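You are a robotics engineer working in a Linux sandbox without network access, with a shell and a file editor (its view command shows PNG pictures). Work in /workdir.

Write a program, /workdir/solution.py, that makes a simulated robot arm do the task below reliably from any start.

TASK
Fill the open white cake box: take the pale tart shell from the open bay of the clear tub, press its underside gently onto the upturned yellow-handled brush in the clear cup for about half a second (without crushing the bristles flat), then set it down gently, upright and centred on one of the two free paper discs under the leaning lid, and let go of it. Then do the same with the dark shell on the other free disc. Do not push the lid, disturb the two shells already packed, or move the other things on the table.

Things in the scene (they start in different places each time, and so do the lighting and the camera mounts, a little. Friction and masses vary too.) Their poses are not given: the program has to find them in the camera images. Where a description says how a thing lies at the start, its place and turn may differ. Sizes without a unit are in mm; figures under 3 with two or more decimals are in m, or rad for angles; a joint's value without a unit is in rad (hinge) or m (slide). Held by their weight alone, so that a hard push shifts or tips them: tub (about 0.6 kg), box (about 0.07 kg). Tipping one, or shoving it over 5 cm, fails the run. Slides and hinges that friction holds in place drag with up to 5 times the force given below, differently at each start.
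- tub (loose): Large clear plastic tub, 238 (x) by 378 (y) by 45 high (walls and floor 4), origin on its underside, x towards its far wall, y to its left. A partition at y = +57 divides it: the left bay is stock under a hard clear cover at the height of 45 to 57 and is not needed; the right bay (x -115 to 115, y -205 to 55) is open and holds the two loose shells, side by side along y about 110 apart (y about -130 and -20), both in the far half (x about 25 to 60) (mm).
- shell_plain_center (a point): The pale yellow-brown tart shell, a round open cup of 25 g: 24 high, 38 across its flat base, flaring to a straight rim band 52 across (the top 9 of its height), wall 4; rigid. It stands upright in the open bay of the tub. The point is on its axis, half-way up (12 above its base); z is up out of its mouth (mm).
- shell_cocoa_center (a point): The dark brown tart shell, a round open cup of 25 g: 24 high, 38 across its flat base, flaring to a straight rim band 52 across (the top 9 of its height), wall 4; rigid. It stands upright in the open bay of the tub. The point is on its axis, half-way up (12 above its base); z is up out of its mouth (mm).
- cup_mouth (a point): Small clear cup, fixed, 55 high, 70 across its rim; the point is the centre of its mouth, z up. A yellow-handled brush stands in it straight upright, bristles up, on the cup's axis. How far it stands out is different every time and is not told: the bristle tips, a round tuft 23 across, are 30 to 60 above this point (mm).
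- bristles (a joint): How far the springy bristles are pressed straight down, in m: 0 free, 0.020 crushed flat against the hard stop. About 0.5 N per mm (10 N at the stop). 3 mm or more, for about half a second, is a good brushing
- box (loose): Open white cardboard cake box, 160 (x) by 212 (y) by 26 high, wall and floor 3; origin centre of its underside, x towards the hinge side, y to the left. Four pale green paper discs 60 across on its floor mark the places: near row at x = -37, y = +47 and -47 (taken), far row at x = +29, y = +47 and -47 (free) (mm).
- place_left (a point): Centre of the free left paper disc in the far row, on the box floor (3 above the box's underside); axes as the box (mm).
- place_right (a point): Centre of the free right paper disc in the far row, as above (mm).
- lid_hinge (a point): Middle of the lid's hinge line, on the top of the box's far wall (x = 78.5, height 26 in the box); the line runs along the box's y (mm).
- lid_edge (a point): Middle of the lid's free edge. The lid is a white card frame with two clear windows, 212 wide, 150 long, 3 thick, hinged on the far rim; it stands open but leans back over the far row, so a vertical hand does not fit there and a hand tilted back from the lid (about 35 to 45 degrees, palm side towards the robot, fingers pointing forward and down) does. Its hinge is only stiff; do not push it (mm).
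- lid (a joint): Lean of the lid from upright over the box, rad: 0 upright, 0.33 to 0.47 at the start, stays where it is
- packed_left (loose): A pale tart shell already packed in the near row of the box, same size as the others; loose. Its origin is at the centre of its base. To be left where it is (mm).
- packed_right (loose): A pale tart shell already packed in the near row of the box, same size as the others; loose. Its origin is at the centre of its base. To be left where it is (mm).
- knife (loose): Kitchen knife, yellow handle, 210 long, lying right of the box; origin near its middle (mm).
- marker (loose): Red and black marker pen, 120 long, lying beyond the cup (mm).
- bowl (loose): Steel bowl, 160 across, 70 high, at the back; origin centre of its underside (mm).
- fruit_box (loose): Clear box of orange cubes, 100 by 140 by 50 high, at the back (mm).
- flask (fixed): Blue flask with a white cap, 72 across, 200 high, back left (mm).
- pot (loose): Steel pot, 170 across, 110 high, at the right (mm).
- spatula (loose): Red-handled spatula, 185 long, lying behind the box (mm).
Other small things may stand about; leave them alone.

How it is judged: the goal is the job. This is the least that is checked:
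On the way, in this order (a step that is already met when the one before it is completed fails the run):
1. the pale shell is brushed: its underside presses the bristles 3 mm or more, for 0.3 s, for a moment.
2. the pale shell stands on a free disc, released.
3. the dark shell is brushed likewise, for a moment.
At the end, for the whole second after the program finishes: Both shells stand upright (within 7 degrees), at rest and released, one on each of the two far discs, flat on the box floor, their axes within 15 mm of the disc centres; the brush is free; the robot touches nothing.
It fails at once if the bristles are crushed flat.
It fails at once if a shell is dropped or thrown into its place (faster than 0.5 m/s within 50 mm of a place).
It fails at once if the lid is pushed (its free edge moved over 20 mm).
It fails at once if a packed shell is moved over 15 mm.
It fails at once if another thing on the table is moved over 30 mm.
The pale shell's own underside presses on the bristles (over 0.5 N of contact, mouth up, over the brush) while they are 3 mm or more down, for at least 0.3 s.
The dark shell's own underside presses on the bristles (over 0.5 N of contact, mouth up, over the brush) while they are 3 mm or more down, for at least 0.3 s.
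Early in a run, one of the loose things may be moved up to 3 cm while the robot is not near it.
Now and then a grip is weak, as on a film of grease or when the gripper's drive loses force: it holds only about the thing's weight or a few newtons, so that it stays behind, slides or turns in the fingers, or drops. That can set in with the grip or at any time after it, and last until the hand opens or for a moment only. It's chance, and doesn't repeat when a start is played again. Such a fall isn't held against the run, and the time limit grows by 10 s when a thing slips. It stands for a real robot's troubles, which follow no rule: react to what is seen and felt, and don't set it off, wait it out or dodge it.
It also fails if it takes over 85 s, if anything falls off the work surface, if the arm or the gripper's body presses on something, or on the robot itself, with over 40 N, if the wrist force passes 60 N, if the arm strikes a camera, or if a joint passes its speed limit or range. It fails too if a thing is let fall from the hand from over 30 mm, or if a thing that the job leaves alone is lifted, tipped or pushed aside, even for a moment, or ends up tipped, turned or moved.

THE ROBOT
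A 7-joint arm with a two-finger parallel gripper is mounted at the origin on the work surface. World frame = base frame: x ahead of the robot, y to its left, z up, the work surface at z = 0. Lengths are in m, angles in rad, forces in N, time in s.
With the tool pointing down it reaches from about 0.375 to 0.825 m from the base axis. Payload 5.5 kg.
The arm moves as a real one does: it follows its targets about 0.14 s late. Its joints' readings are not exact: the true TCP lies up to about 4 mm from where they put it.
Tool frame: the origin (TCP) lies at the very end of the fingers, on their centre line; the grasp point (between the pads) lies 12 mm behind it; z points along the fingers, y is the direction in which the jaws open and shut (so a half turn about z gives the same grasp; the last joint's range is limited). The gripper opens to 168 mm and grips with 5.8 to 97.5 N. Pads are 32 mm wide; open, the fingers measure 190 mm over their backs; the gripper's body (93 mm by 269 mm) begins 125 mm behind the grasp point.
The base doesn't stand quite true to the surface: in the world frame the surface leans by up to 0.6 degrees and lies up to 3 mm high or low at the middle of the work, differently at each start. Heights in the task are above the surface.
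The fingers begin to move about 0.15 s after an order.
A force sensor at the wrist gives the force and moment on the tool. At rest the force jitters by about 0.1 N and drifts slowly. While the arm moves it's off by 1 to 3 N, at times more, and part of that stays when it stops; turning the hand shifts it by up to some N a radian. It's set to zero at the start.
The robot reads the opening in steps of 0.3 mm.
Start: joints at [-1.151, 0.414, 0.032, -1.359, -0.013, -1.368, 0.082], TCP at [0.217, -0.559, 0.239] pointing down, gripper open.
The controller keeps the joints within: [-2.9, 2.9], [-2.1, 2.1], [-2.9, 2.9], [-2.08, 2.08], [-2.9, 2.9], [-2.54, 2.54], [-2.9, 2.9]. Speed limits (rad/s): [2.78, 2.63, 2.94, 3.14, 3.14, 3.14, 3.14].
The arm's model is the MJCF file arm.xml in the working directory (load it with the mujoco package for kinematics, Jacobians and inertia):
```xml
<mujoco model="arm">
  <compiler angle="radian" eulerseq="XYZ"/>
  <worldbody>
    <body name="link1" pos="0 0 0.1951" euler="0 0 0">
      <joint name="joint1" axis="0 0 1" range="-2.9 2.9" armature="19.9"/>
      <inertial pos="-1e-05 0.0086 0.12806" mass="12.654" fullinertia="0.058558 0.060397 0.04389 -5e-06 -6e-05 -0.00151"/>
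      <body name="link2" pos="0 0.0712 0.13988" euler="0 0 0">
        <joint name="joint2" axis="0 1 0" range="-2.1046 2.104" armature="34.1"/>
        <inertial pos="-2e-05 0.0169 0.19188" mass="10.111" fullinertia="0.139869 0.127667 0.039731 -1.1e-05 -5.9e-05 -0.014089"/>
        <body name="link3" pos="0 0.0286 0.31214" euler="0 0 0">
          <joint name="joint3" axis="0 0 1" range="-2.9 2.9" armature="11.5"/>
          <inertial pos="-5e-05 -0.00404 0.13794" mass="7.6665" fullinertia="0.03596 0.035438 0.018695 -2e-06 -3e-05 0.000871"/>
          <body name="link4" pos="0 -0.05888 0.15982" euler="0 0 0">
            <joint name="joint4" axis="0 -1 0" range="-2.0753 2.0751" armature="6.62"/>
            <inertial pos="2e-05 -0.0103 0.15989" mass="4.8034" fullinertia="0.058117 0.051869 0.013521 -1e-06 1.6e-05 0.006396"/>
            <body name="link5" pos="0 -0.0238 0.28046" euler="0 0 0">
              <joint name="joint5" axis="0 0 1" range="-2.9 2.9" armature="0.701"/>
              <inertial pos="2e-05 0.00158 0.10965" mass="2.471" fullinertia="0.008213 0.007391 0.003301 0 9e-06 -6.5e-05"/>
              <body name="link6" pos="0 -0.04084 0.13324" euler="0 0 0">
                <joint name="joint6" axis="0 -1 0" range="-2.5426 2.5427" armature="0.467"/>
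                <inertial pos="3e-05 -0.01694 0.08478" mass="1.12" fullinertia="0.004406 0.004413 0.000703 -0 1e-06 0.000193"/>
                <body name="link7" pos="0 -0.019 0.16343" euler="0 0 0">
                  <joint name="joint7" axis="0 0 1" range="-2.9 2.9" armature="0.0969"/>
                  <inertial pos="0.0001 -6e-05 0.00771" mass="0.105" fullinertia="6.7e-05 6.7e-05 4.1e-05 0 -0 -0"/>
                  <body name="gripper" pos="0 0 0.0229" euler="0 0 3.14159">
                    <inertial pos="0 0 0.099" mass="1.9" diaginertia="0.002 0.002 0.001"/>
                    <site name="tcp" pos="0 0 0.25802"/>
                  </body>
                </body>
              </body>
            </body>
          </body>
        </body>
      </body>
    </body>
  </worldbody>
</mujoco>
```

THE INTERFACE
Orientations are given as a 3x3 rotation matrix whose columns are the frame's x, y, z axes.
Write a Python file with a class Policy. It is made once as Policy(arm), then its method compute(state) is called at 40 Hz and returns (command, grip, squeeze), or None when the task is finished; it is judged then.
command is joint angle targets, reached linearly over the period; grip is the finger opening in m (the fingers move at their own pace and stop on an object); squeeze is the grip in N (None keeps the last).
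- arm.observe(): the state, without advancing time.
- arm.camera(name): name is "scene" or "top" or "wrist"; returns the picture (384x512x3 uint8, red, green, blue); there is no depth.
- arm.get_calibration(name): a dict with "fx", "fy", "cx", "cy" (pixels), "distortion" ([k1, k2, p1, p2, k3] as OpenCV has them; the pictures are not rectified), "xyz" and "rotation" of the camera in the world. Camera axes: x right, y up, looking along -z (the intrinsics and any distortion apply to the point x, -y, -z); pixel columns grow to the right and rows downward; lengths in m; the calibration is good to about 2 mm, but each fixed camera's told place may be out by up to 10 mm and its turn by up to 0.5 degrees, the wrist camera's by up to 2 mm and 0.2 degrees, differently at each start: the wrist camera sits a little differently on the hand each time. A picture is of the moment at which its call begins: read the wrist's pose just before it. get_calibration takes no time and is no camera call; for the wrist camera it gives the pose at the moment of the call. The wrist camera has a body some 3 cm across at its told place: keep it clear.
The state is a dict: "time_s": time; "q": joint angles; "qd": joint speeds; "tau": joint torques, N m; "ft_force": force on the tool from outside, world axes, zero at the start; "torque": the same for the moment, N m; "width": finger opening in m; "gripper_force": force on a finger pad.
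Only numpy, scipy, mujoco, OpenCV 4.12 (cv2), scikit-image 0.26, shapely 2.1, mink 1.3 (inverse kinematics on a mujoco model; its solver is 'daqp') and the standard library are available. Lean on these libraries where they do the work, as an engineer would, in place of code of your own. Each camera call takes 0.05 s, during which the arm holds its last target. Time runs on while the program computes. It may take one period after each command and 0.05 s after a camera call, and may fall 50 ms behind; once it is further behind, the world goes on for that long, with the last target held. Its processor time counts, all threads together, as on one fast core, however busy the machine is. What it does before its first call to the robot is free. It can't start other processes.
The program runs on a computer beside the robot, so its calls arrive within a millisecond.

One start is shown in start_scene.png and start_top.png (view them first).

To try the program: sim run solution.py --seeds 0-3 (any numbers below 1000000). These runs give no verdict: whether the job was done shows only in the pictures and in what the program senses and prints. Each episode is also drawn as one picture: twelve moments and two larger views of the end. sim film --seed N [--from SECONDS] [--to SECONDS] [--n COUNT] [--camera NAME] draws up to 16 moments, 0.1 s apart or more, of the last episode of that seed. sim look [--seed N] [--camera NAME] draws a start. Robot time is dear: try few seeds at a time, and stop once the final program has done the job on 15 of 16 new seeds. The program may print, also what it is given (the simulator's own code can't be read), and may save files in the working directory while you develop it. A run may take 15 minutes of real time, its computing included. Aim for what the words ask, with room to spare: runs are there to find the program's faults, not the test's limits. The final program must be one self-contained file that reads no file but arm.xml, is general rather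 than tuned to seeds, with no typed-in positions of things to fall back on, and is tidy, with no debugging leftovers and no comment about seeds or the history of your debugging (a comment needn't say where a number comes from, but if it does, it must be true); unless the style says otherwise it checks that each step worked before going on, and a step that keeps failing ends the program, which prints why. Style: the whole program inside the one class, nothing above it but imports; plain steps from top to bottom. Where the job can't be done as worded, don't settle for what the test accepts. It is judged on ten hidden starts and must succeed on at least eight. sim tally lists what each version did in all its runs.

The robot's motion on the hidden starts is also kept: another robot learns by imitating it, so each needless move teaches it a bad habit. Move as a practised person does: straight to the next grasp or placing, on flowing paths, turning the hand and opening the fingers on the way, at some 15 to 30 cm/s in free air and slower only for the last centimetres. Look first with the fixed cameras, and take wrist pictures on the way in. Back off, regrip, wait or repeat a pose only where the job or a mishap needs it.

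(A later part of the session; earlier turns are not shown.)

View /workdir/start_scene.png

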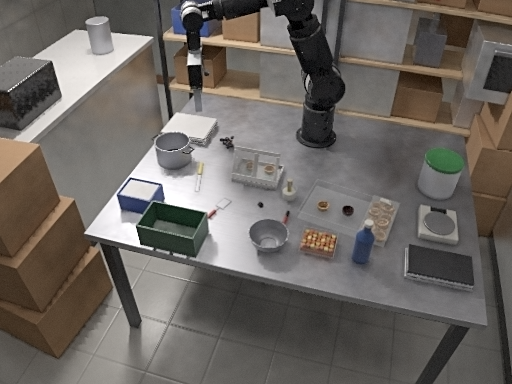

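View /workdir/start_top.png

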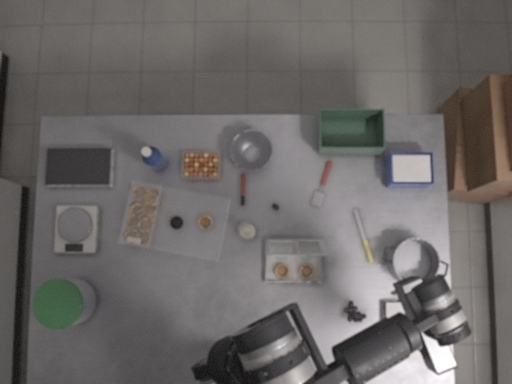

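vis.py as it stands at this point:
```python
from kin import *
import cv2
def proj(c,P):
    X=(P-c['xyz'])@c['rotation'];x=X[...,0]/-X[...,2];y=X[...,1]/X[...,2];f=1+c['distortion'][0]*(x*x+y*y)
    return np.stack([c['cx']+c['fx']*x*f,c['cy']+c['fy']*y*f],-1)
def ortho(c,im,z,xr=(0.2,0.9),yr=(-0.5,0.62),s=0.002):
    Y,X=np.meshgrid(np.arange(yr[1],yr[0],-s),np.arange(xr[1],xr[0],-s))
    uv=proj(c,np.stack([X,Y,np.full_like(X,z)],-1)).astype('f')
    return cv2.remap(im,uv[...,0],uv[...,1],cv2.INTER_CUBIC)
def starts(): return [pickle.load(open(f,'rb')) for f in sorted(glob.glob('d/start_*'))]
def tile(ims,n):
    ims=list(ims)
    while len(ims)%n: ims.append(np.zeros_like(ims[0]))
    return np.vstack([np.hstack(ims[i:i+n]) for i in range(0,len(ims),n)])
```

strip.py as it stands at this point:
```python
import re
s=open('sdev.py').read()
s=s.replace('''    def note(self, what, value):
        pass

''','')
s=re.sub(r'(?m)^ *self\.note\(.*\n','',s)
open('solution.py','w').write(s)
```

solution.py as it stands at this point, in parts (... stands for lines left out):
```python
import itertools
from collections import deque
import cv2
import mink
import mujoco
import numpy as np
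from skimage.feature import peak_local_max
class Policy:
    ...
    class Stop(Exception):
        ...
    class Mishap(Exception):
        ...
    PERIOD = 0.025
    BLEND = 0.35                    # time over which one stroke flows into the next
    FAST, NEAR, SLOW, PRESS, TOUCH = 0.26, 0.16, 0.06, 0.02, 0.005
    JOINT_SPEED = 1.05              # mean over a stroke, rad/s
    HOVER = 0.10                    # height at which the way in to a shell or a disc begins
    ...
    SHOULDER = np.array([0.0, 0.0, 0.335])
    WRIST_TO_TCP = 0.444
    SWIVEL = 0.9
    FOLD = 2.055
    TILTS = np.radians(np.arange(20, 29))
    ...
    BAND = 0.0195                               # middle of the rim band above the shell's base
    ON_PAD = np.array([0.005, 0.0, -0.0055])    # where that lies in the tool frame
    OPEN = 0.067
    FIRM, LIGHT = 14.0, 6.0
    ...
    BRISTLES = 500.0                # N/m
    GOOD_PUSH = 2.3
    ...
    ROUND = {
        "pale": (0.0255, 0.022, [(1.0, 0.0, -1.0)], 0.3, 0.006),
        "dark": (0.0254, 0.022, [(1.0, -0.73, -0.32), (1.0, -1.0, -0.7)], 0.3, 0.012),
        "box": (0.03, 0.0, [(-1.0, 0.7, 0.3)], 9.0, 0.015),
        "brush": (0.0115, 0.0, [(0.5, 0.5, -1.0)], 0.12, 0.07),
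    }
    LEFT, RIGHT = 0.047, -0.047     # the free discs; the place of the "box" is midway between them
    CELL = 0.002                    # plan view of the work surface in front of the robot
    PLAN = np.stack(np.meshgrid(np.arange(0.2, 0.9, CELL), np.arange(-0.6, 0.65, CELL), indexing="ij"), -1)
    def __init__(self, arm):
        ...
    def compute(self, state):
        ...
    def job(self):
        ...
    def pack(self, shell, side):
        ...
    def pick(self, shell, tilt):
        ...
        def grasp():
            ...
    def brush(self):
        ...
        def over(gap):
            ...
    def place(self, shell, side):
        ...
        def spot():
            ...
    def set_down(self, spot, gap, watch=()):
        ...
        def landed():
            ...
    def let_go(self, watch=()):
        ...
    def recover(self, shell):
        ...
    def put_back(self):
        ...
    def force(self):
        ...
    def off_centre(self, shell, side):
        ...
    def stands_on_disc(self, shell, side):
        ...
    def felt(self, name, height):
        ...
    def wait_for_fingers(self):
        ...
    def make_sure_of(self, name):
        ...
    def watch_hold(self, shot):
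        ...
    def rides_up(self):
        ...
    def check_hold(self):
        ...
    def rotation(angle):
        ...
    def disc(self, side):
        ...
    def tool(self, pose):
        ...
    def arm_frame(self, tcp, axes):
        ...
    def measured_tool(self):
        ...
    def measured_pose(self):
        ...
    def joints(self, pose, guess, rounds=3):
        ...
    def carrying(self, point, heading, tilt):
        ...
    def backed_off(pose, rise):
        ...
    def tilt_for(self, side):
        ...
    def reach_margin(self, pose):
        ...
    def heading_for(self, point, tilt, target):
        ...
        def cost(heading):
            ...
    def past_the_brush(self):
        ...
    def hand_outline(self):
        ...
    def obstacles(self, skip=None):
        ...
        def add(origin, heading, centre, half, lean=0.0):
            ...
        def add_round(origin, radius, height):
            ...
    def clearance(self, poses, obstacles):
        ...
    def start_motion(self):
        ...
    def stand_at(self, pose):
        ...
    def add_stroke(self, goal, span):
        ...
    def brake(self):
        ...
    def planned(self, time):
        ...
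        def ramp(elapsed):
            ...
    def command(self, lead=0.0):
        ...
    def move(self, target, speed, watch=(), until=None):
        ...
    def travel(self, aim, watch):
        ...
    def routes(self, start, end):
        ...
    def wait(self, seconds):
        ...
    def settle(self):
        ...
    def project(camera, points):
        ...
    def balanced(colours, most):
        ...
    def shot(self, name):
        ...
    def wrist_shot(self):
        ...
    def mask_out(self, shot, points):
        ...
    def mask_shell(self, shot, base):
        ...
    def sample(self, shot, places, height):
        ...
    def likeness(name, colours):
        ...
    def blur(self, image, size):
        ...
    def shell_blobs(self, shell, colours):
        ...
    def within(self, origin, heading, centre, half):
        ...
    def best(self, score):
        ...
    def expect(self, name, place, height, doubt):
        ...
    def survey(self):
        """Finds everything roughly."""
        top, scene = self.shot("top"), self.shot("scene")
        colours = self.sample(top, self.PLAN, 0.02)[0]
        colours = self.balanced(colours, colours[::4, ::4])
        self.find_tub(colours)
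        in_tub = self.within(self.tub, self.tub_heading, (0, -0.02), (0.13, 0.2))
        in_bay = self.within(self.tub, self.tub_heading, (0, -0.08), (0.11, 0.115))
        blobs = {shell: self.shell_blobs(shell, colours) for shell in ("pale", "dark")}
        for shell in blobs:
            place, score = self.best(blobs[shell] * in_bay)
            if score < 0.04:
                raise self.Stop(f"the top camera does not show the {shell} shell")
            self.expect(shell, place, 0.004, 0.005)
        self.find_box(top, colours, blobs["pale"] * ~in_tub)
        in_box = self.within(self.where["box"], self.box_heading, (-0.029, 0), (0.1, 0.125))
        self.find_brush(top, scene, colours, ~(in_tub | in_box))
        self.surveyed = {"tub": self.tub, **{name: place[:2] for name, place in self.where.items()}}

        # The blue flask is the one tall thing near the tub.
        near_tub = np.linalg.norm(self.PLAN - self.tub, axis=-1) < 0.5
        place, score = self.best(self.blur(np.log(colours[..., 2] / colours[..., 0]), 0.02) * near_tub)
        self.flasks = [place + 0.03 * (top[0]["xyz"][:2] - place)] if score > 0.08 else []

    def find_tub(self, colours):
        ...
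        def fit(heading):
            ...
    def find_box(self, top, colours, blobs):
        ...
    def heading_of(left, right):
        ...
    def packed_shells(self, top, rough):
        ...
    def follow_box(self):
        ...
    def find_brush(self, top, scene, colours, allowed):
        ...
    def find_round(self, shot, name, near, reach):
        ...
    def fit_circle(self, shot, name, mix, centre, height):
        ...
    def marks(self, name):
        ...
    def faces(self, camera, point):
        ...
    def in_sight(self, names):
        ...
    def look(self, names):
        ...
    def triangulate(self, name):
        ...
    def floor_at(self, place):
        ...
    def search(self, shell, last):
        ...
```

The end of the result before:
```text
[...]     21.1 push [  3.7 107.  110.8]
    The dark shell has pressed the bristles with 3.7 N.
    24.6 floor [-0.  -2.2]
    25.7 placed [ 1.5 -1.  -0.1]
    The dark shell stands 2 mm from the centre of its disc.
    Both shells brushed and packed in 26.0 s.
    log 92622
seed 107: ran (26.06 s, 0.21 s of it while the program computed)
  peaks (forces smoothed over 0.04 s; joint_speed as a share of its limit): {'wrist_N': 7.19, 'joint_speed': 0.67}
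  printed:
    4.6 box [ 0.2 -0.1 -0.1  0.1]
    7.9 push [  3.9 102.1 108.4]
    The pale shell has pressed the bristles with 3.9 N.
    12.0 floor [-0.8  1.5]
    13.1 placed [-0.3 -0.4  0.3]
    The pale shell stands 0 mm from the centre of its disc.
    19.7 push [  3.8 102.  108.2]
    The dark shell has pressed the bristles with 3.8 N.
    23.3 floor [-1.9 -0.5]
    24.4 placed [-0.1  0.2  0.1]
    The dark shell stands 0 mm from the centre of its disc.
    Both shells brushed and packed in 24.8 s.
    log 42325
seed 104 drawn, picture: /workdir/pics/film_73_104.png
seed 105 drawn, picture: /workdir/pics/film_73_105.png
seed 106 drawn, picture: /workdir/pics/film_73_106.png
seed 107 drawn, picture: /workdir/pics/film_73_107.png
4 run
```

```bash
cd /workdir && cat grab.py; mkdir -p d/old; mv d/start_*.pkl d/old/; sim run grab.py --seeds 200-231 2>&1 | tail -3; ls d/start_* | wc -l
cat > sv.py <<'E'
from vis import *
import solution
class A:
    def __init__(s,D):s.D=D;s.st=dict(D['st'])
    def get_calibration(s,n):return s.D[n][0]
    def camera(s,n):return s.D[n][1]
    def observe(s):return s.st
ims=[]
for i,D in enumerate(starts()):
    p=solution.Policy(A(D));c,im=D['top'];o=ortho(c,im,.02,(.25,.8),(-.5,.55),.002).copy()
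    px=lambda P:(int((.55-P[1])/.002),int((.8-P[0])/.002))
    try:
        p.survey()
        for k,col in(('pale',(0,255,0)),('dark',(0,255,255))):cv2.circle(o,px(p.where[k]),17,col,1)
        e=c['xyz'];b=p.where['brush'].copy();b[2]=.06;b=e+(b-e)*(.02-e[2])/(b[2]-e[2]);cv2.circle(o,px(b),22,(255,0,0),1)
        for sd in(.047,-.047):cv2.circle(o,px(p.disc(sd)),15,(255,0,255),1)
        cv2.polylines(o,[np.array([px(p.tub+p.rotation(p.tub_heading)@v) for v in((-.119,-.209),(.119,-.209),(.119,.169),(-.119,.169))])],1,(0,0,255))
        for f in p.flasks:cv2.circle(o,px(f),20,(255,255,0),1)
    except Exception as e:print(i,e)
    cv2.putText(o,str(i),(5,15),0,.5,(255,255,0));ims.append(o)
cv2.imwrite('d/m.png',tile(ims[:16],4)[...,::-1]);cv2.imwrite('d/m1.png',tile(ims[16:],4)[...,::-1])
E
python sv.py
```

View /workdir/d/m.png

View /workdir/d/m1.png

```text
import pickle, numpy as np, os, time
class Policy:
    def __init__(s, arm):
        s.arm=arm
    def compute(s, st):
        d={'st':st}
        for n in ['top','scene','wrist']:
            d[n]=(s.arm.get_calibration(n), s.arm.camera(n))


        k=len([f for f in os.listdir('d') if f.startswith('start')])
        pickle.dump(d,open('d/start_%s.pkl'%abs(hash(tuple(d['top'][0]['xyz']))),'wb'))
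        return None
seed 231: ran (1.45 s)
  peaks (forces smoothed over 0.04 s; joint_speed as a share of its limit): {'wrist_N': 0.07, 'joint_speed': 0.0}
32 run
32
```

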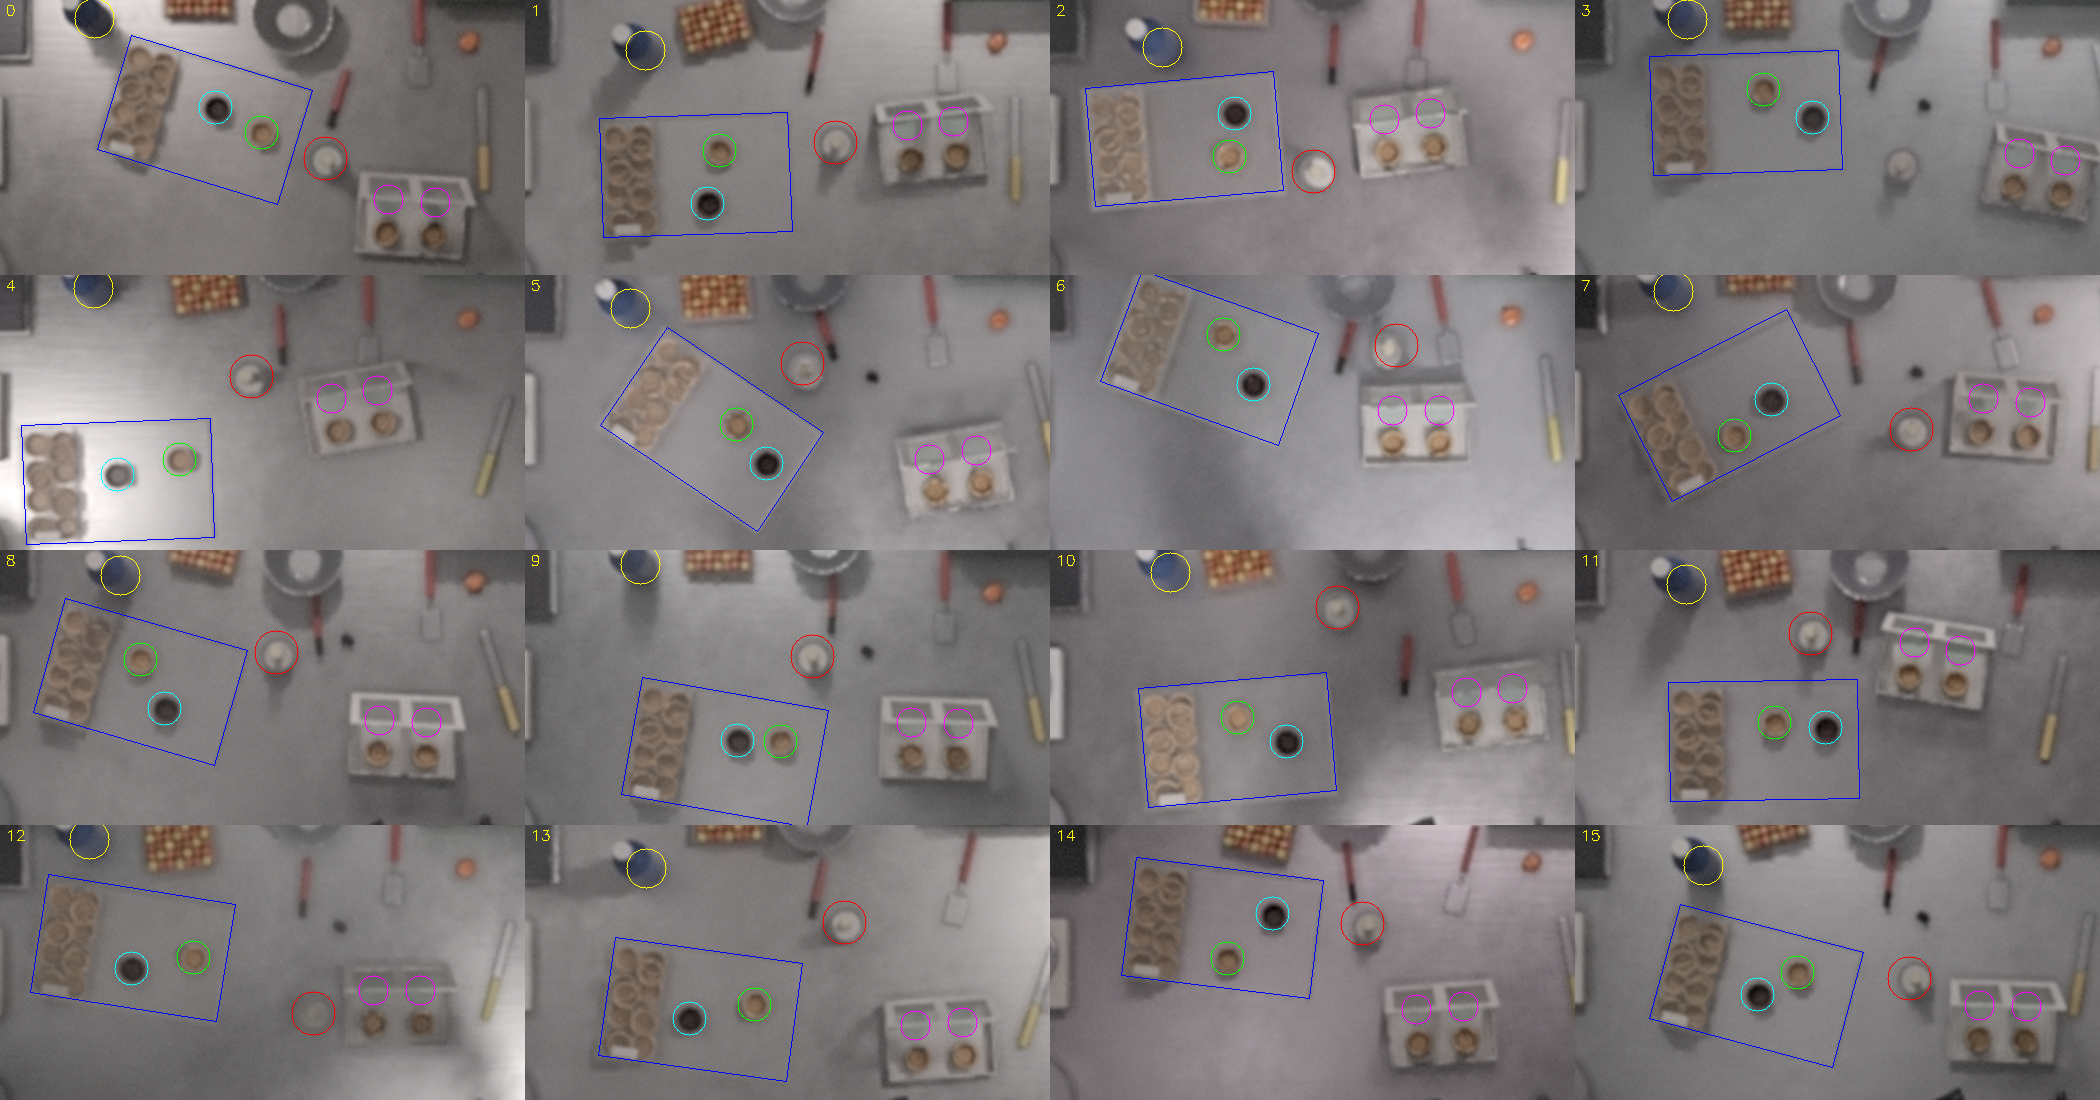

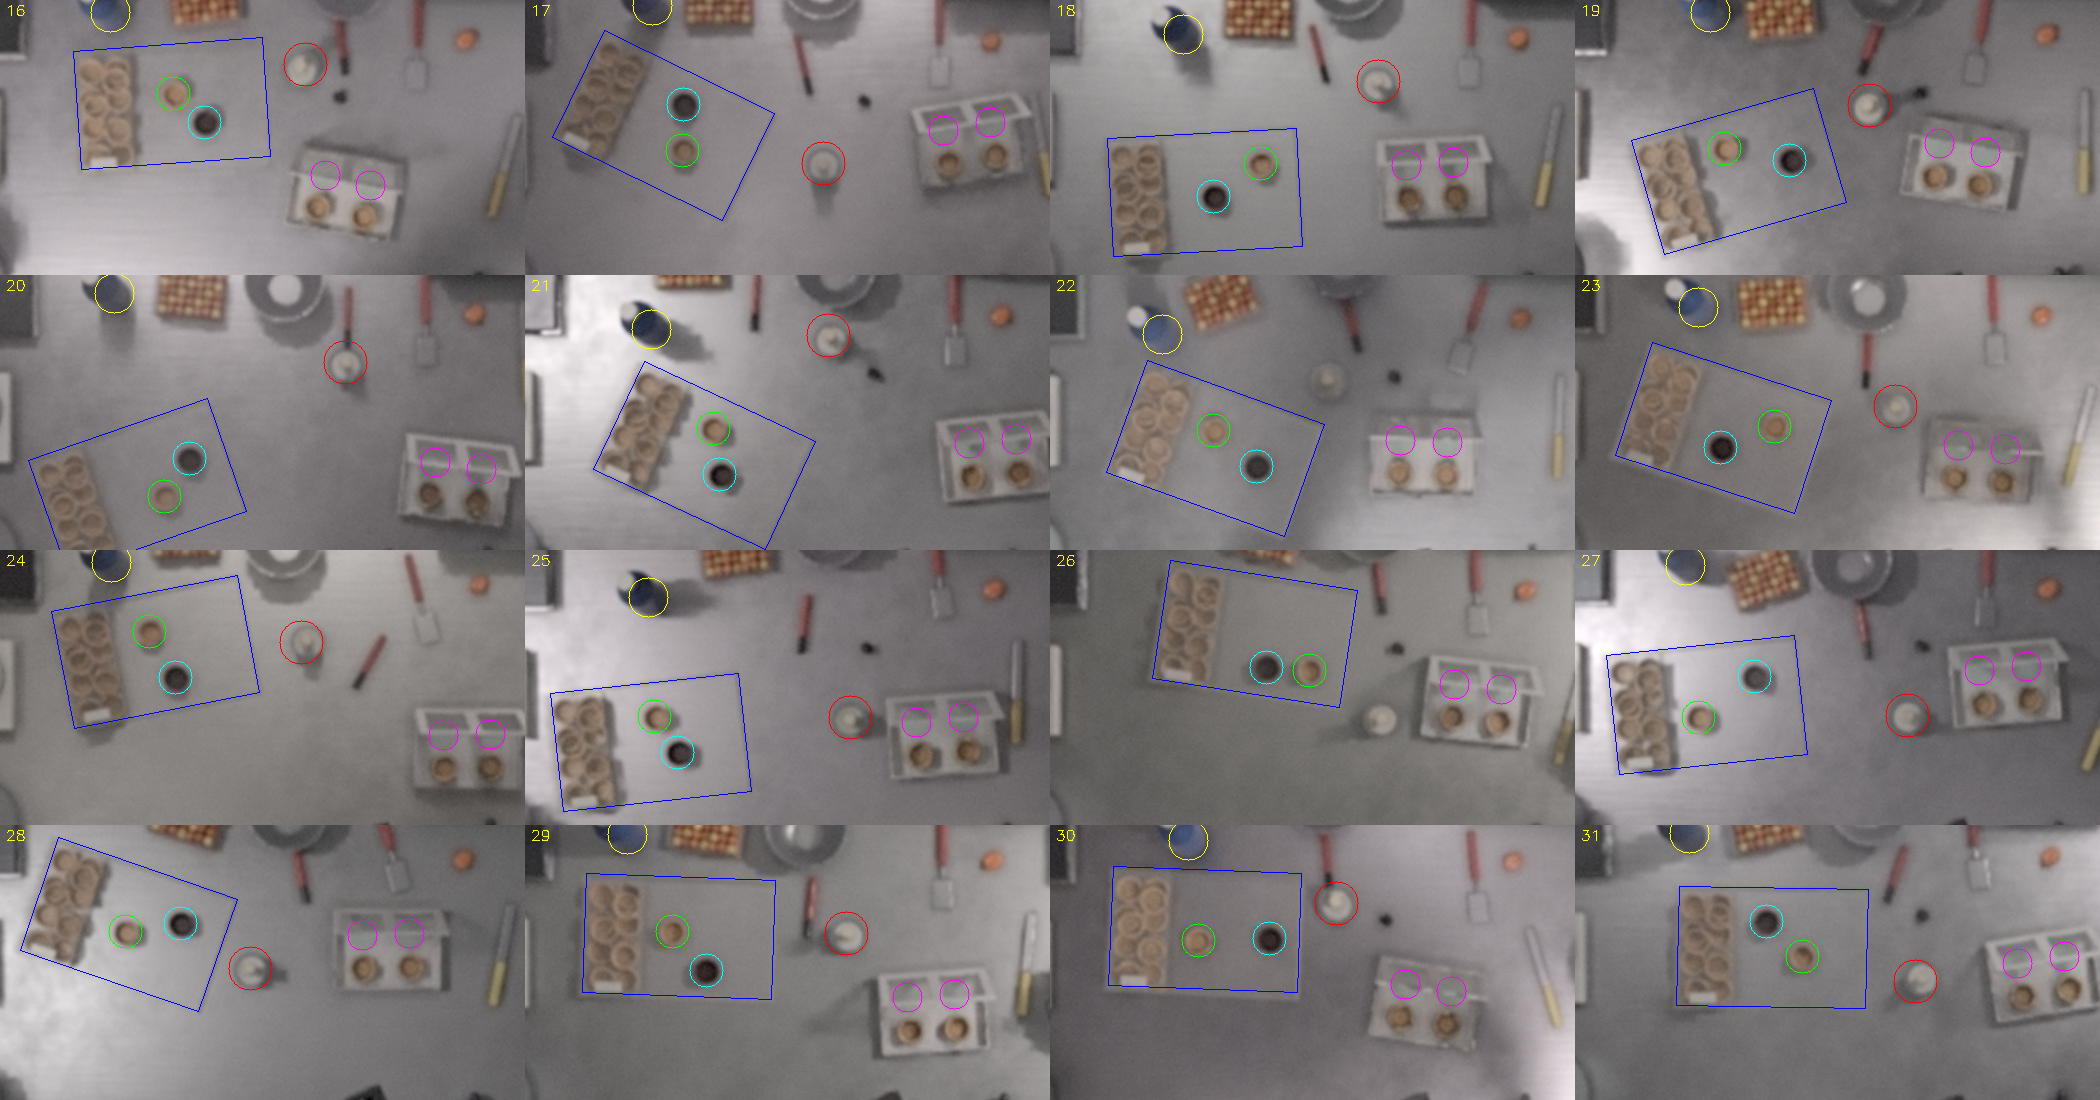

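```bash
cd /workdir && cat > sb.py <<'E'
from vis import *
import solution
from skimage.feature import peak_local_max
class A:
    def __init__(s,D):s.D=D;s.st=dict(D['st'])
    def get_calibration(s,n):return s.D[n][0]
    def camera(s,n):return s.D[n][1]
    def observe(s):return s.st
class P(solution.Policy):
    def best(s,sc):
        s.sc=getattr(s,'sc',[])+[sc];return super().best(sc)
S=starts()+[pickle.load(open(f,'rb')) for f in sorted(glob.glob('d/old/start_*'))]
ims=[]
for i,D in enumerate(S):
    p=P(A(D));p.survey();sc=p.sc[2]
    pk=peak_local_max(sc,min_distance=25,num_peaks=3,exclude_border=False)
    print(i,[((p.PLAN[tuple(k)]*1e3).round().astype(int).tolist(),round(float(sc[tuple(k)])*1e3,1)) for k in pk])
    if i in(3,22,26,6):
        for n in('top','scene'):
            o=ortho(*D[n],.06,(.2,.9),(-.6,.65),.002).copy();b=p.where['brush'];cv2.circle(o,(int((.65-b[1])/.002),int((.9-b[0])/.002)),20,(255,0,0));ims.append(o)
cv2.imwrite('d/m.png',tile(ims,2)[...,::-1])
E
python sb.py
```

View /workdir/d/m.png

```text
0 [([482, -100], 28.9), ([736, -600], 15.8), ([810, -322], 7.7)]
1 [([512, -72], 29.1), ([814, -328], 18.3), ([820, -518], 14.8)]
2 [([456, 20], 34.8), ([464, 648], 9.3), ([810, -324], 9.0)]
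3 [([824, -542], 32.6), ([470, -104], 29.0), ([814, -334], 16.9)]
4 [([592, 44], 24.4), ([224, 596], 19.5), ([828, -334], 17.9)]
5 [([618, -8], 22.4), ([808, -336], 15.5), ([804, -528], 9.8)]
6 [([652, -142], 19.2), ([486, 560], 9.4), ([812, -498], 7.8)]
7 [([488, -124], 33.9), ([838, -320], 21.6), ([832, -526], 15.6)]
8 [([590, -6], 28.3), ([840, -536], 26.4), ([844, -334], 17.1)]
9 [([584, -26], 27.9), ([814, -520], 21.1), ([826, -328], 18.7)]
10 [([678, -28], 35.4), ([814, -334], 14.1), ([812, -538], 6.9)]
11 [([628, 74], 41.2), ([456, 648], 15.6), ([810, -330], 12.4)]
12 [([422, -78], 24.2), ([714, -596], 23.9), ([832, -328], 16.7)]
13 [([600, -90], 27.4), ([828, -334], 19.9), ([816, -540], 16.5)]
14 [([598, -76], 34.3), ([826, -338], 31.7), ([476, 648], 17.6)]
15 [([490, -120], 27.3), ([834, -332], 25.7), ([824, -532], 11.5)]
16 [([666, -62], 33.5), ([828, -328], 18.1), ([486, 554], 12.2)]
17 [([470, -48], 30.9), ([814, -514], 15.5), ([832, -328], 15.3)]
18 [([632, -106], 30.7), ([834, -322], 27.1), ([720, -600], 15.4)]
19 [([584, -40], 39.0), ([214, 590], 13.0), ([502, 538], 10.7)]
20 [([620, -140], 30.7), ([832, -330], 17.7), ([814, -530], 10.6)]
21 [([672, -58], 32.8), ([816, -334], 11.1), ([812, -526], 7.7)]
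22 [([720, -600], 34.1), ([584, -2], 27.1), ([818, -518], 21.4)]
23 [([534, -92], 33.4), ([726, -600], 12.9), ([814, -318], 12.9)]
24 [([610, -54], 16.6), ([844, -338], 16.5), ([826, -542], 11.3)]
25 [([464, -102], 42.9), ([468, 548], 15.8), ([586, 540], 14.7)]
26 [([834, -542], 24.7), ([462, -114], 23.4), ([832, -336], 17.0)]
27 [([466, -114], 39.0), ([830, -336], 16.2), ([462, 558], 14.4)]
28 [([510, 46], 28.9), ([826, -514], 6.6), ([726, -600], 6.5)]
29 [([578, -94], 29.7), ([724, -600], 10.0), ([464, 648], 9.8)]
30 [([636, -24], 37.9), ([898, -516], 28.3), ([842, -518], 27.9)]
31 [([484, -130], 21.6), ([852, -330], 19.8), ([846, -452], 11.5)]
32 [([426, 0], 34.8), ([818, -322], 14.7), ([458, 648], 7.2)]
33 [([478, 18], 34.0), ([818, -330], 16.1), ([220, 596], 12.4)]
34 [([462, -100], 24.5), ([822, -332], 17.3), ([818, -520], 14.1)]
35 [([524, -16], 24.6), ([820, -512], 13.1), ([820, -326], 7.9)]
36 [([446, -96], 27.7), ([608, -510], 20.6), ([836, -526], 18.8)]
37 [([500, -6], 32.3), ([822, -332], 18.9), ([212, 600], 17.6)]
38 [([498, -52], 38.2), ([712, -600], 30.9), ([810, -310], 16.4)]
39 [([572, -40], 33.7), ([838, -548], 26.8), ([824, -330], 19.5)]
40 [([454, -76], 26.1), ([836, -340], 16.9), ([594, 540], 11.2)]
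41 [([486, -118], 30.9), ([594, 550], 15.5), ([452, 648], 15.1)]
42 [([562, -146], 40.0), ([488, 538], 11.9), ([600, 536], 10.0)]
43 [([650, 90], 40.3), ([200, 622], 12.4), ([464, 626], 10.9)]
44 [([500, -120], 29.7), ([710, -600], 13.9), ([558, 554], 5.3)]
45 [([498, -48], 46.2), ([824, -330], 27.3), ([824, -528], 24.4)]
46 [([678, 84], 32.4), ([836, -332], 24.7), ([830, -528], 16.2)]
47 [([584, -10], 28.9), ([492, 554], 13.4), ([754, -600], 13.1)]
48 [([612, 50], 27.4), ([834, -326], 16.1), ([732, -600], 11.8)]
49 [([436, -94], 39.1), ([818, -326], 24.1), ([702, -600], 23.8)]
50 [([640, -68], 21.1), ([816, -330], 17.7), ([808, -540], 14.3)]
51 [([470, -72], 32.5), ([706, -600], 21.7), ([806, -316], 18.2)]
52 [([474, -6], 22.1), ([824, -514], 10.6), ([740, 84], 7.8)]
53 [([576, -126], 37.5), ([820, -320], 23.0), ([726, -600], 19.8)]
54 [([596, -62], 20.5), ([852, -326], 19.3), ([834, -510], 11.9)]
55 [([474, -108], 29.2), ([830, -316], 16.7), ([746, -600], 13.9)]
56 [([500, -90], 27.6), ([812, -340], 12.4), ([488, 532], 9.3)]
57 [([628, -72], 39.0), ([552, 532], 17.7), ([810, -546], 7.4)]
58 [([492, -78], 27.3), ([824, -316], 19.5), ([730, -600], 17.4)]
59 [([592, -124], 30.4), ([826, -318], 13.2), ([724, -600], 10.0)]
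```

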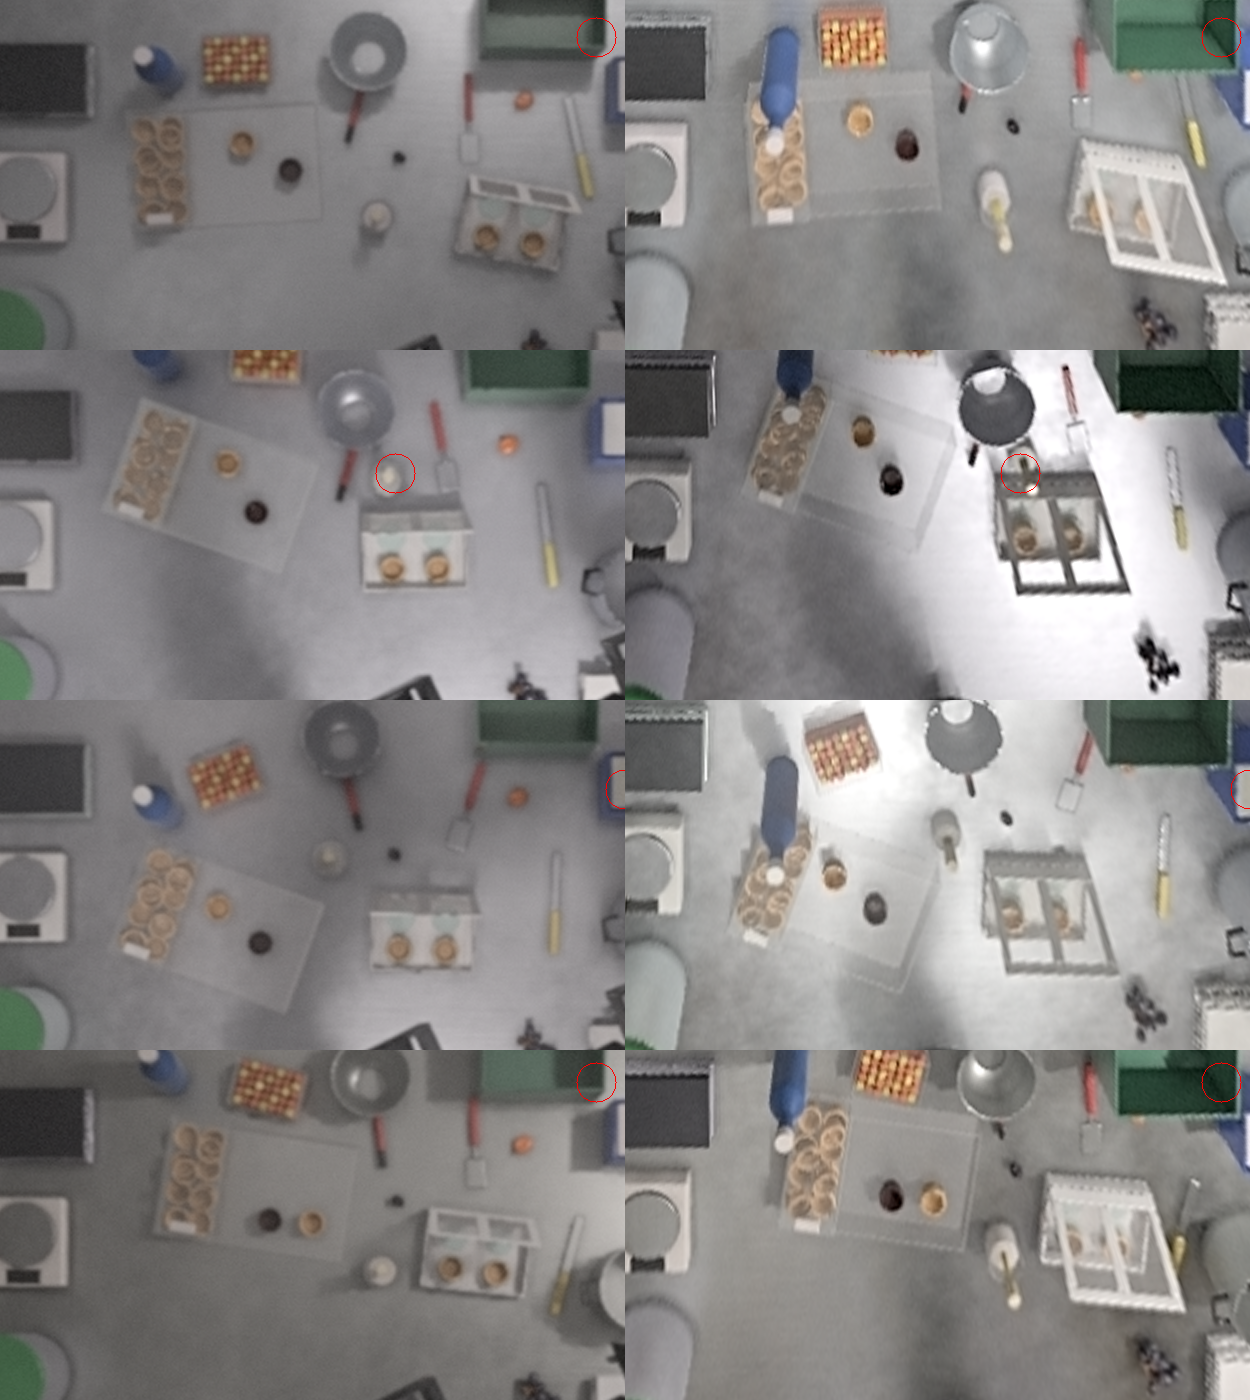

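```bash
cd /workdir && python - <<'E'
s=open('sdev.py').read()
a='''        self.find_brush(top, scene, colours, ~(in_tub | in_box))
'''
assert a in s
s=s.replace(a,'''        at_hand = np.linalg.norm(self.PLAN - (self.tub + self.where["box"][:2]) / 2, axis=-1) < 0.4
        in_reach = np.linalg.norm(self.PLAN, axis=-1) < 0.8
        self.find_brush(top, scene, colours, at_hand & in_reach & ~(in_tub | in_box))
''')
open('sdev.py','w').write(s)
E
python strip.py; sed -i 's/^    if i in(3,22,26,6):/    print("   ",np.linalg.norm(p.where["brush"][:2]-(p.tub+p.where["box"][:2])\/2).round(2))\n    if i in(3,22,26,6):/' sb.py; python sb.py | paste - - | cut -c1-110; python mock.py | grep -E '^[0-9]|Stop' | cut -c1-190; ls -tr d/start_* | cat -n | grep $(ls d/start_* | sed -n 7p)
```

```text
0 [([482, -100], 28.9), ([678, -144], 2.5), ([586, -84], 1.9)]	    0.04
1 [([512, -72], 29.1), ([702, -66], 2.6), ([680, 2], 2.0)]	    0.06
2 [([456, 20], 34.8), ([684, 16], 3.2), ([746, -54], 2.5)]	    0.1
3 [([470, -104], 29.0), ([796, -72], 4.0), ([746, -164], 2.0)]	    0.06
4 [([592, 44], 24.4), ([664, -56], 2.1), ([786, -146], 1.9)]	    0.13
5 [([618, -8], 22.4), ([798, -16], 2.5), ([234, -378], 2.1)]	    0.15
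6 [([652, -142], 19.2), ([770, -182], 3.9), ([690, -332], 3.3)]	    0.19
7 [([488, -124], 33.9), ([788, -4], 5.7), ([686, -36], 3.6)]	    0.11
8 [([590, -6], 28.3), ([702, -114], 1.9), ([278, -202], 1.8)]	    0.09
9 [([584, -26], 27.9), ([214, -378], 7.6), ([290, -426], 2.2)]	    0.16
10 [([678, -28], 35.4), ([226, -382], 2.9), ([756, -210], 2.6)]	    0.21
11 [([628, 74], 41.2), ([762, -48], 8.4), ([788, -138], 2.6)]	    0.13
12 [([422, -78], 24.2), ([680, -32], 2.0), ([662, -104], 1.7)]	    0.14
13 [([600, -90], 27.4), ([218, -376], 3.5), ([650, -4], 2.4)]	    0.19
14 [([598, -76], 34.3), ([780, -124], 1.0), ([732, -250], 0.9)]	    0.11
15 [([490, -120], 27.3), ([210, -360], 4.0), ([690, -48], 3.1)]	    0.08
16 [([666, -62], 33.5), ([742, -160], 2.7), ([764, -232], 2.3)]	    0.18
17 [([470, -48], 30.9), ([694, -34], 3.5), ([730, 218], 3.1)]	    0.09
18 [([632, -106], 30.7), ([738, -10], 2.6), ([252, -180], 1.9)]	    0.23
19 [([584, -40], 39.0), ([796, -78], 4.9), ([720, -8], 3.1)]	    0.12
20 [([620, -140], 30.7), ([780, -10], 4.3), ([226, -380], 3.4)]	    0.25
21 [([672, -58], 32.8), ([200, -384], 4.2), ([798, -54], 3.4)]	    0.22
22 [([584, -2], 27.1), ([796, 58], 1.4), ([730, -254], 1.3)]	    0.12
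23 [([534, -92], 33.4), ([768, -16], 3.3), ([646, -2], 2.9)]	    0.11
24 [([610, -54], 16.6), ([240, -126], 2.1), ([782, 38], 1.9)]	    0.1
25 [([464, -102], 42.9), ([692, -48], 2.7), ([738, 248], 2.3)]	    0.12
26 [([462, -114], 23.4), ([792, -84], 3.0), ([676, -394], 2.4)]	    0.13
27 [([466, -114], 39.0), ([774, -24], 6.3), ([654, -56], 3.5)]	    0.13
28 [([510, 46], 28.9), ([778, -186], 2.0), ([632, -52], 1.5)]	    0.08
29 [([578, -94], 29.7), ([746, -244], 1.8), ([644, 12], 1.8)]	    0.11
30 [([636, -24], 37.9), ([458, 188], 2.3), ([200, -90], 1.7)]	    0.11
31 [([484, -130], 21.6), ([686, -56], 1.9), ([790, -126], 1.6)]	    0.06
32 [([426, 0], 34.8), ([786, -82], 6.2), ([656, -18], 2.3)]	    0.05
33 [([478, 18], 34.0), ([798, -56], 3.3), ([690, 12], 2.5)]	    0.02
34 [([462, -100], 24.5), ([662, -62], 2.7), ([766, -228], 2.4)]	    0.11
35 [([524, -16], 24.6), ([228, -82], 2.1), ([780, -14], 2.0)]	    0.07
36 [([446, -96], 27.7), ([674, -56], 2.6), ([740, -66], 2.5)]	    0.14
37 [([500, -6], 32.3), ([652, -20], 2.3), ([746, 270], 2.2)]	    0.04
38 [([498, -52], 38.2), ([726, -80], 4.0), ([598, -36], 3.7)]	    0.05
39 [([572, -40], 33.7), ([752, -40], 3.0), ([690, 10], 2.5)]	    0.11
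40 [([454, -76], 26.1), ([726, -20], 2.9), ([698, -106], 2.7)]	    0.16
41 [([486, -118], 30.9), ([712, -132], 6.8), ([580, -172], 4.0)]	    0.08
42 [([562, -146], 40.0), ([756, -22], 6.5), ([792, -108], 2.3)]	    0.15
43 [([650, 90], 40.3), ([774, 38], 3.8), ([200, -66], 2.8)]	    0.19
44 [([500, -120], 29.7), ([772, -206], 2.7), ([788, -94], 2.7)]	    0.08
45 [([498, -48], 46.2), ([714, -10], 3.5), ([730, 74], 2.3)]	    0.08
46 [([678, 84], 32.4), ([700, -30], 2.2), ([798, 20], 2.0)]	    0.24
47 [([584, -10], 28.9), ([692, -6], 2.8), ([686, 356], 2.7)]	    0.08
48 [([612, 50], 27.4), ([770, -216], 2.5), ([696, 394], 2.3)]	    0.09
49 [([436, -94], 39.1), ([664, -32], 2.5), ([750, -82], 2.5)]	    0.12
50 [([640, -68], 21.1), ([774, -22], 3.7), ([250, -264], 2.3)]	    0.07
51 [([470, -72], 32.5), ([662, -290], 2.1), ([732, 40], 1.7)]	    0.1
52 [([474, -6], 22.1), ([740, 84], 7.8), ([724, -6], 2.7)]	    0.13
53 [([576, -126], 37.5), ([772, 24], 6.1), ([788, -80], 2.9)]	    0.16
54 [([596, -62], 20.5), ([730, -52], 3.0), ([714, -236], 2.5)]	    0.09
55 [([474, -108], 29.2), ([720, -56], 2.4), ([714, -140], 1.9)]	    0.08
56 [([500, -90], 27.6), ([744, -62], 2.3), ([200, 272], 2.0)]	    0.08
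57 [([628, -72], 39.0), ([778, -166], 2.5), ([706, -336], 2.3)]	    0.22
58 [([492, -78], 27.3), ([724, -38], 2.0), ([770, -104], 1.5)]	    0.1
59 [([592, -124], 30.4), ([732, -166], 3.1), ([240, -370], 2.6)]	    0.09
0 T24.4 [28, 88, 20, 11] v 1.45 j1 t0.9 err 0.5mm 1.1deg low 0.1 q4 -2.055 q6 -0.85 q7 -2.57 clr 3@22.2 cpu 0.39 0.096 []:18 [137]:18 [193]:18 [200, 200]:18 []:18 [153]:3 
1 T24.1 [28, 53, 28, 100] v 1.62 j1 t1.0 err 0.1mm 0.1deg low 0.1 q4 -2.012 q6 -1.09 q7 -2.70 clr 9@9.5 cpu 0.32 0.020 []:18 []:18 [118]:18 []:18 []:18 [118]:18 
2 T22.5 [28, 86, 28, 17] v 1.67 j1 t1.1 err 0.1mm 0.1deg low 0.0 q4 -2.025 q6 -0.81 q7 -2.43 clr 9@19.3 cpu 0.30 0.029 []:18 [137]:18 []:18 [122]:18 []:18 []:18 
3 T25.1 [28, 16, 28, 92] v 1.56 j1 t0.9 err 0.1mm 0.1deg low 0.0 q4 -1.988 q6 -0.79 q7 -2.50 clr 9@21.9 cpu 0.28 0.033 []:18 []:18 [118]:18 [122]:18 []:18 [118]:18 
4 T24.8 [28, 84, 28, 78] v 1.55 j1 t1.1 err 0.1mm 0.1deg low 0.0 q4 -2.055 q6 -1.04 q7 -2.49 clr 9@10.1 cpu 0.35 0.034 []:18 []:18 [118]:18 []:18 []:18 [118]:18 
5 T25.2 [28, 54, 28, 69] v 1.44 j1 t1.0 err 0.8mm 1.8deg low 0.0 q4 -2.055 q6 -1.23 q7 -2.58 clr 9@10.3 cpu 0.34 0.059 []:18 []:18 [118]:18 [157]:18 []:18 [153]:18 
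6 T25.3 [28, 17, 28, 14] v 1.29 j1 t0.9 err 0.4mm 0.9deg low 0.1 q4 -2.055 q6 -0.77 q7 -1.81 clr 9@22.0 cpu 0.34 0.040 [189]:18 []:18 [200, 200]:18 [122]:18 []:18 [200, 200]:18 
7 T24.4 [28, 111, 28, 36] v 1.60 j1 t0.9 err 0.1mm 0.1deg low 0.0 q4 -1.974 q6 -1.02 q7 -2.58 clr 8@4.4 cpu 0.34 0.033 []:18 []:18 [153]:18 [122]:18 []:18 []:18 
8 T25.5 [28, 25, 25, 55] v 1.55 j1 t1.0 err 1.0mm 2.3deg low 0.1 q4 -2.055 q6 -0.80 q7 -1.98 clr 9@10.7 cpu 0.35 0.059 []:18 []:18 [193]:18 [157]:18 []:18 [153]:13 
9 T24.8 [28, 70, 26, 77] v 1.52 j1 t1.0 err 0.1mm 0.1deg low 0.1 q4 -2.055 q6 -1.06 q7 -2.64 clr 9@10.3 cpu 0.35 0.062 []:18 []:18 [200, 200]:18 [157]:18 []:18 [193]:15 
10 T25.5 [28, 66, 28, 75] v 1.25 j1 t1.0 err 0.0mm 0.1deg low 0.0 q4 -1.999 q6 -1.15 q7 -2.63 clr 9@10.7 cpu 0.35 0.044 []:18 []:18 [118]:18 []:18 []:18 [118]:18 
11 T24.8 [28, 68, 28, 86] v 1.44 j1 t1.1 err 0.0mm 0.1deg low 0.0 q4 -1.938 q6 -0.78 q7 -2.70 clr 9@21.5 cpu 0.34 0.026 []:18 []:18 [118]:18 []:18 []:18 [118]:18 
12 T25.1 [28, 72, 26, 29] v 1.73 j1 t1.0 err 0.7mm 1.5deg low 0.1 q4 -2.055 q6 -0.82 q7 -2.41 clr 4@8.2 cpu 0.34 0.086 []:18 []:9 [153]:9 [197]:18 []:11 [153]:12 
13 T25.9 [28, 67, 22, 73] v 1.44 j1 t0.9 err 1.3mm 2.7deg low 0.1 q4 -2.055 q6 -1.11 q7 -2.48 clr 8@21.8 cpu 0.32 0.052 []:18 []:18 [200, 200]:18 [157]:18 []:18 [193]:7 
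14 T25.2 [28, 80, 21, 9] v 1.45 j1 t1.0 err 0.1mm 0.1deg low 0.1 q4 -2.052 q6 -0.84 q7 -2.29 clr 4@21.3 cpu 0.32 0.069 []:18 []:18 [200, 200]:18 [197]:18 []:18 [200, 200]:4 
15 T24.4 [28, 52, 28, 67] v 1.62 j1 t0.9 err 0.1mm 0.1deg low 0.1 q4 -2.051 q6 -1.12 q7 -2.27 clr 9@9.6 cpu 0.32 0.051 []:18 []:18 [193]:18 [157]:18 []:18 [193]:18 
16 T25.0 [20, 18, 20, 14] v 1.29 j1 t0.9 err 0.8mm 2.0deg low 2.0 q4 -2.055 q6 -0.85 q7 -1.45 clr -2@23.1 cpu 0.34 0.053 []:18 []:18 [200, 200]:2 [122]:2 []:18 [200, 200]:2 
17 T25.0 [28, 50, 28, 21] v 1.63 j1 t1.0 err 0.1mm 0.1deg low 0.0 q4 -2.012 q6 -0.80 q7 -2.06 clr 9@21.7 cpu 0.30 0.049 []:18 []:18 [118]:18 [122]:18 []:18 [118]:18 
18 T25.4 [28, 75, 24, 79] v 1.33 j1 t0.9 err 0.7mm 1.6deg low 0.1 q4 -2.055 q6 -1.04 q7 -2.45 clr 9@10.2 cpu 0.33 0.044 []:18 []:18 [200, 200]:18 [157]:18 []:18 [200, 200]:11 
19 T24.2 [28, 51, 28, 59] v 1.54 j1 t1.0 err 0.4mm 1.1deg low 0.1 q4 -2.055 q6 -0.85 q7 -2.28 clr 9@10.4 cpu 0.30 0.030 []:18 []:18 [118]:18 []:18 []:18 [118]:18 
20 T27.0 [28, 112, 28, 91] v 1.35 j1 t0.9 err 0.6mm 1.4deg low 0.0 q4 -2.055 q6 -1.10 q7 -2.77 clr 9@11.3 cpu 0.29 0.047 []:18 []:18 [153]:18 [122]:18 []:18 [193]:18 
21 T26.7 [28, 54, 28, 82] v 1.26 j1 t0.9 err 0.0mm 0.1deg low 0.1 q4 -2.027 q6 -1.21 q7 -2.57 clr 9@23.4 cpu 0.35 0.040 []:18 []:18 [118]:18 [122]:18 []:18 [118]:18 
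22 T24.3 [28, 54, 22, 73] v 1.56 j1 t1.0 err 0.3mm 0.7deg low 0.1 q4 -2.055 q6 -0.96 q7 -2.35 clr 8@22.8 cpu 0.30 0.054 []:18 []:18 [200, 200]:18 [197]:18 []:18 [118]:7 
23 T24.9 [28, 57, 25, 60] v 1.62 j1 t0.9 err 0.4mm 0.9deg low 0.1 q4 -2.055 q6 -1.01 q7 -2.16 clr 9@9.9 cpu 0.35 0.051 []:18 []:18 [200, 200]:18 [157]:18 []:18 [153]:13 
24 T27.0 [28, 21, 28, 20] v 1.43 j1 t1.0 err 0.7mm 1.6deg low 0.0 q4 -2.055 q6 -0.78 q7 -2.16 clr 9@23.8 cpu 0.31 0.096 []:18 []:18 [118]:18 [197]:18 []:18 [153]:18 
25 T25.7 [28, 57, 28, 87] v 1.63 j1 t0.9 err 0.1mm 0.1deg low 0.0 q4 -2.025 q6 -1.13 q7 -2.46 clr 9@10.7 cpu 0.30 0.052 []:18 []:18 [193]:18 [157]:18 []:18 [193]:18 
26 T23.2 [28, 88, 28, 82] v 1.51 j1 t0.9 err 0.1mm 0.1deg low 0.0 q4 -2.000 q6 -1.02 q7 -2.52 clr 7@15.6 cpu 0.30 0.035 []:18 []:18 []:18 [122]:18 []:18 []:18 
27 T24.7 [28, 58, 28, 34] v 1.63 j1 t0.9 err 0.1mm 0.1deg low 0.0 q4 -2.010 q6 -1.00 q7 -2.12 clr 9@21.4 cpu 0.31 0.029 []:18 []:18 []:18 [122]:18 []:18 []:18 
28 T24.1 [28, 27, 28, 17] v 1.52 j1 t1.1 err 0.0mm 0.1deg low 0.0 q4 -1.947 q6 -0.79 q7 -1.83 clr 9@10.2 cpu 0.29 0.032 []:18 []:18 [118]:18 [122]:18 [137]:18 []:18 
29 T26.2 [28, 23, 28, 90] v 1.54 j1 t0.9 err 0.1mm 0.1deg low 0.1 q4 -2.042 q6 -0.79 q7 -2.43 clr 3@17.6 cpu 0.30 0.064 []:18 []:18 [200, 200]:18 [197]:18 []:18 [200, 200]:18 
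30 T25.1 [28, 24, 23, 81] v 1.48 j7 t20.5 err 0.0mm 0.1deg low 0.1 q4 -2.044 q6 -0.80 q7 -2.26 clr 9@10.9 cpu 0.36 0.057 []:18 []:18 [200, 200]:18 [197]:18 [137]:18 [118]:9 
31 T24.2 [28, 40, 28, 15] v 1.58 j1 t0.9 err 0.1mm 0.1deg low 0.0 q4 -2.003 q6 -0.80 q7 -2.03 clr 9@20.9 cpu 0.31 0.053 []:18 []:18 [118]:18 [122]:18 []:18 [118]:18 
     3	d/start_1991074446109420247.pkl
```

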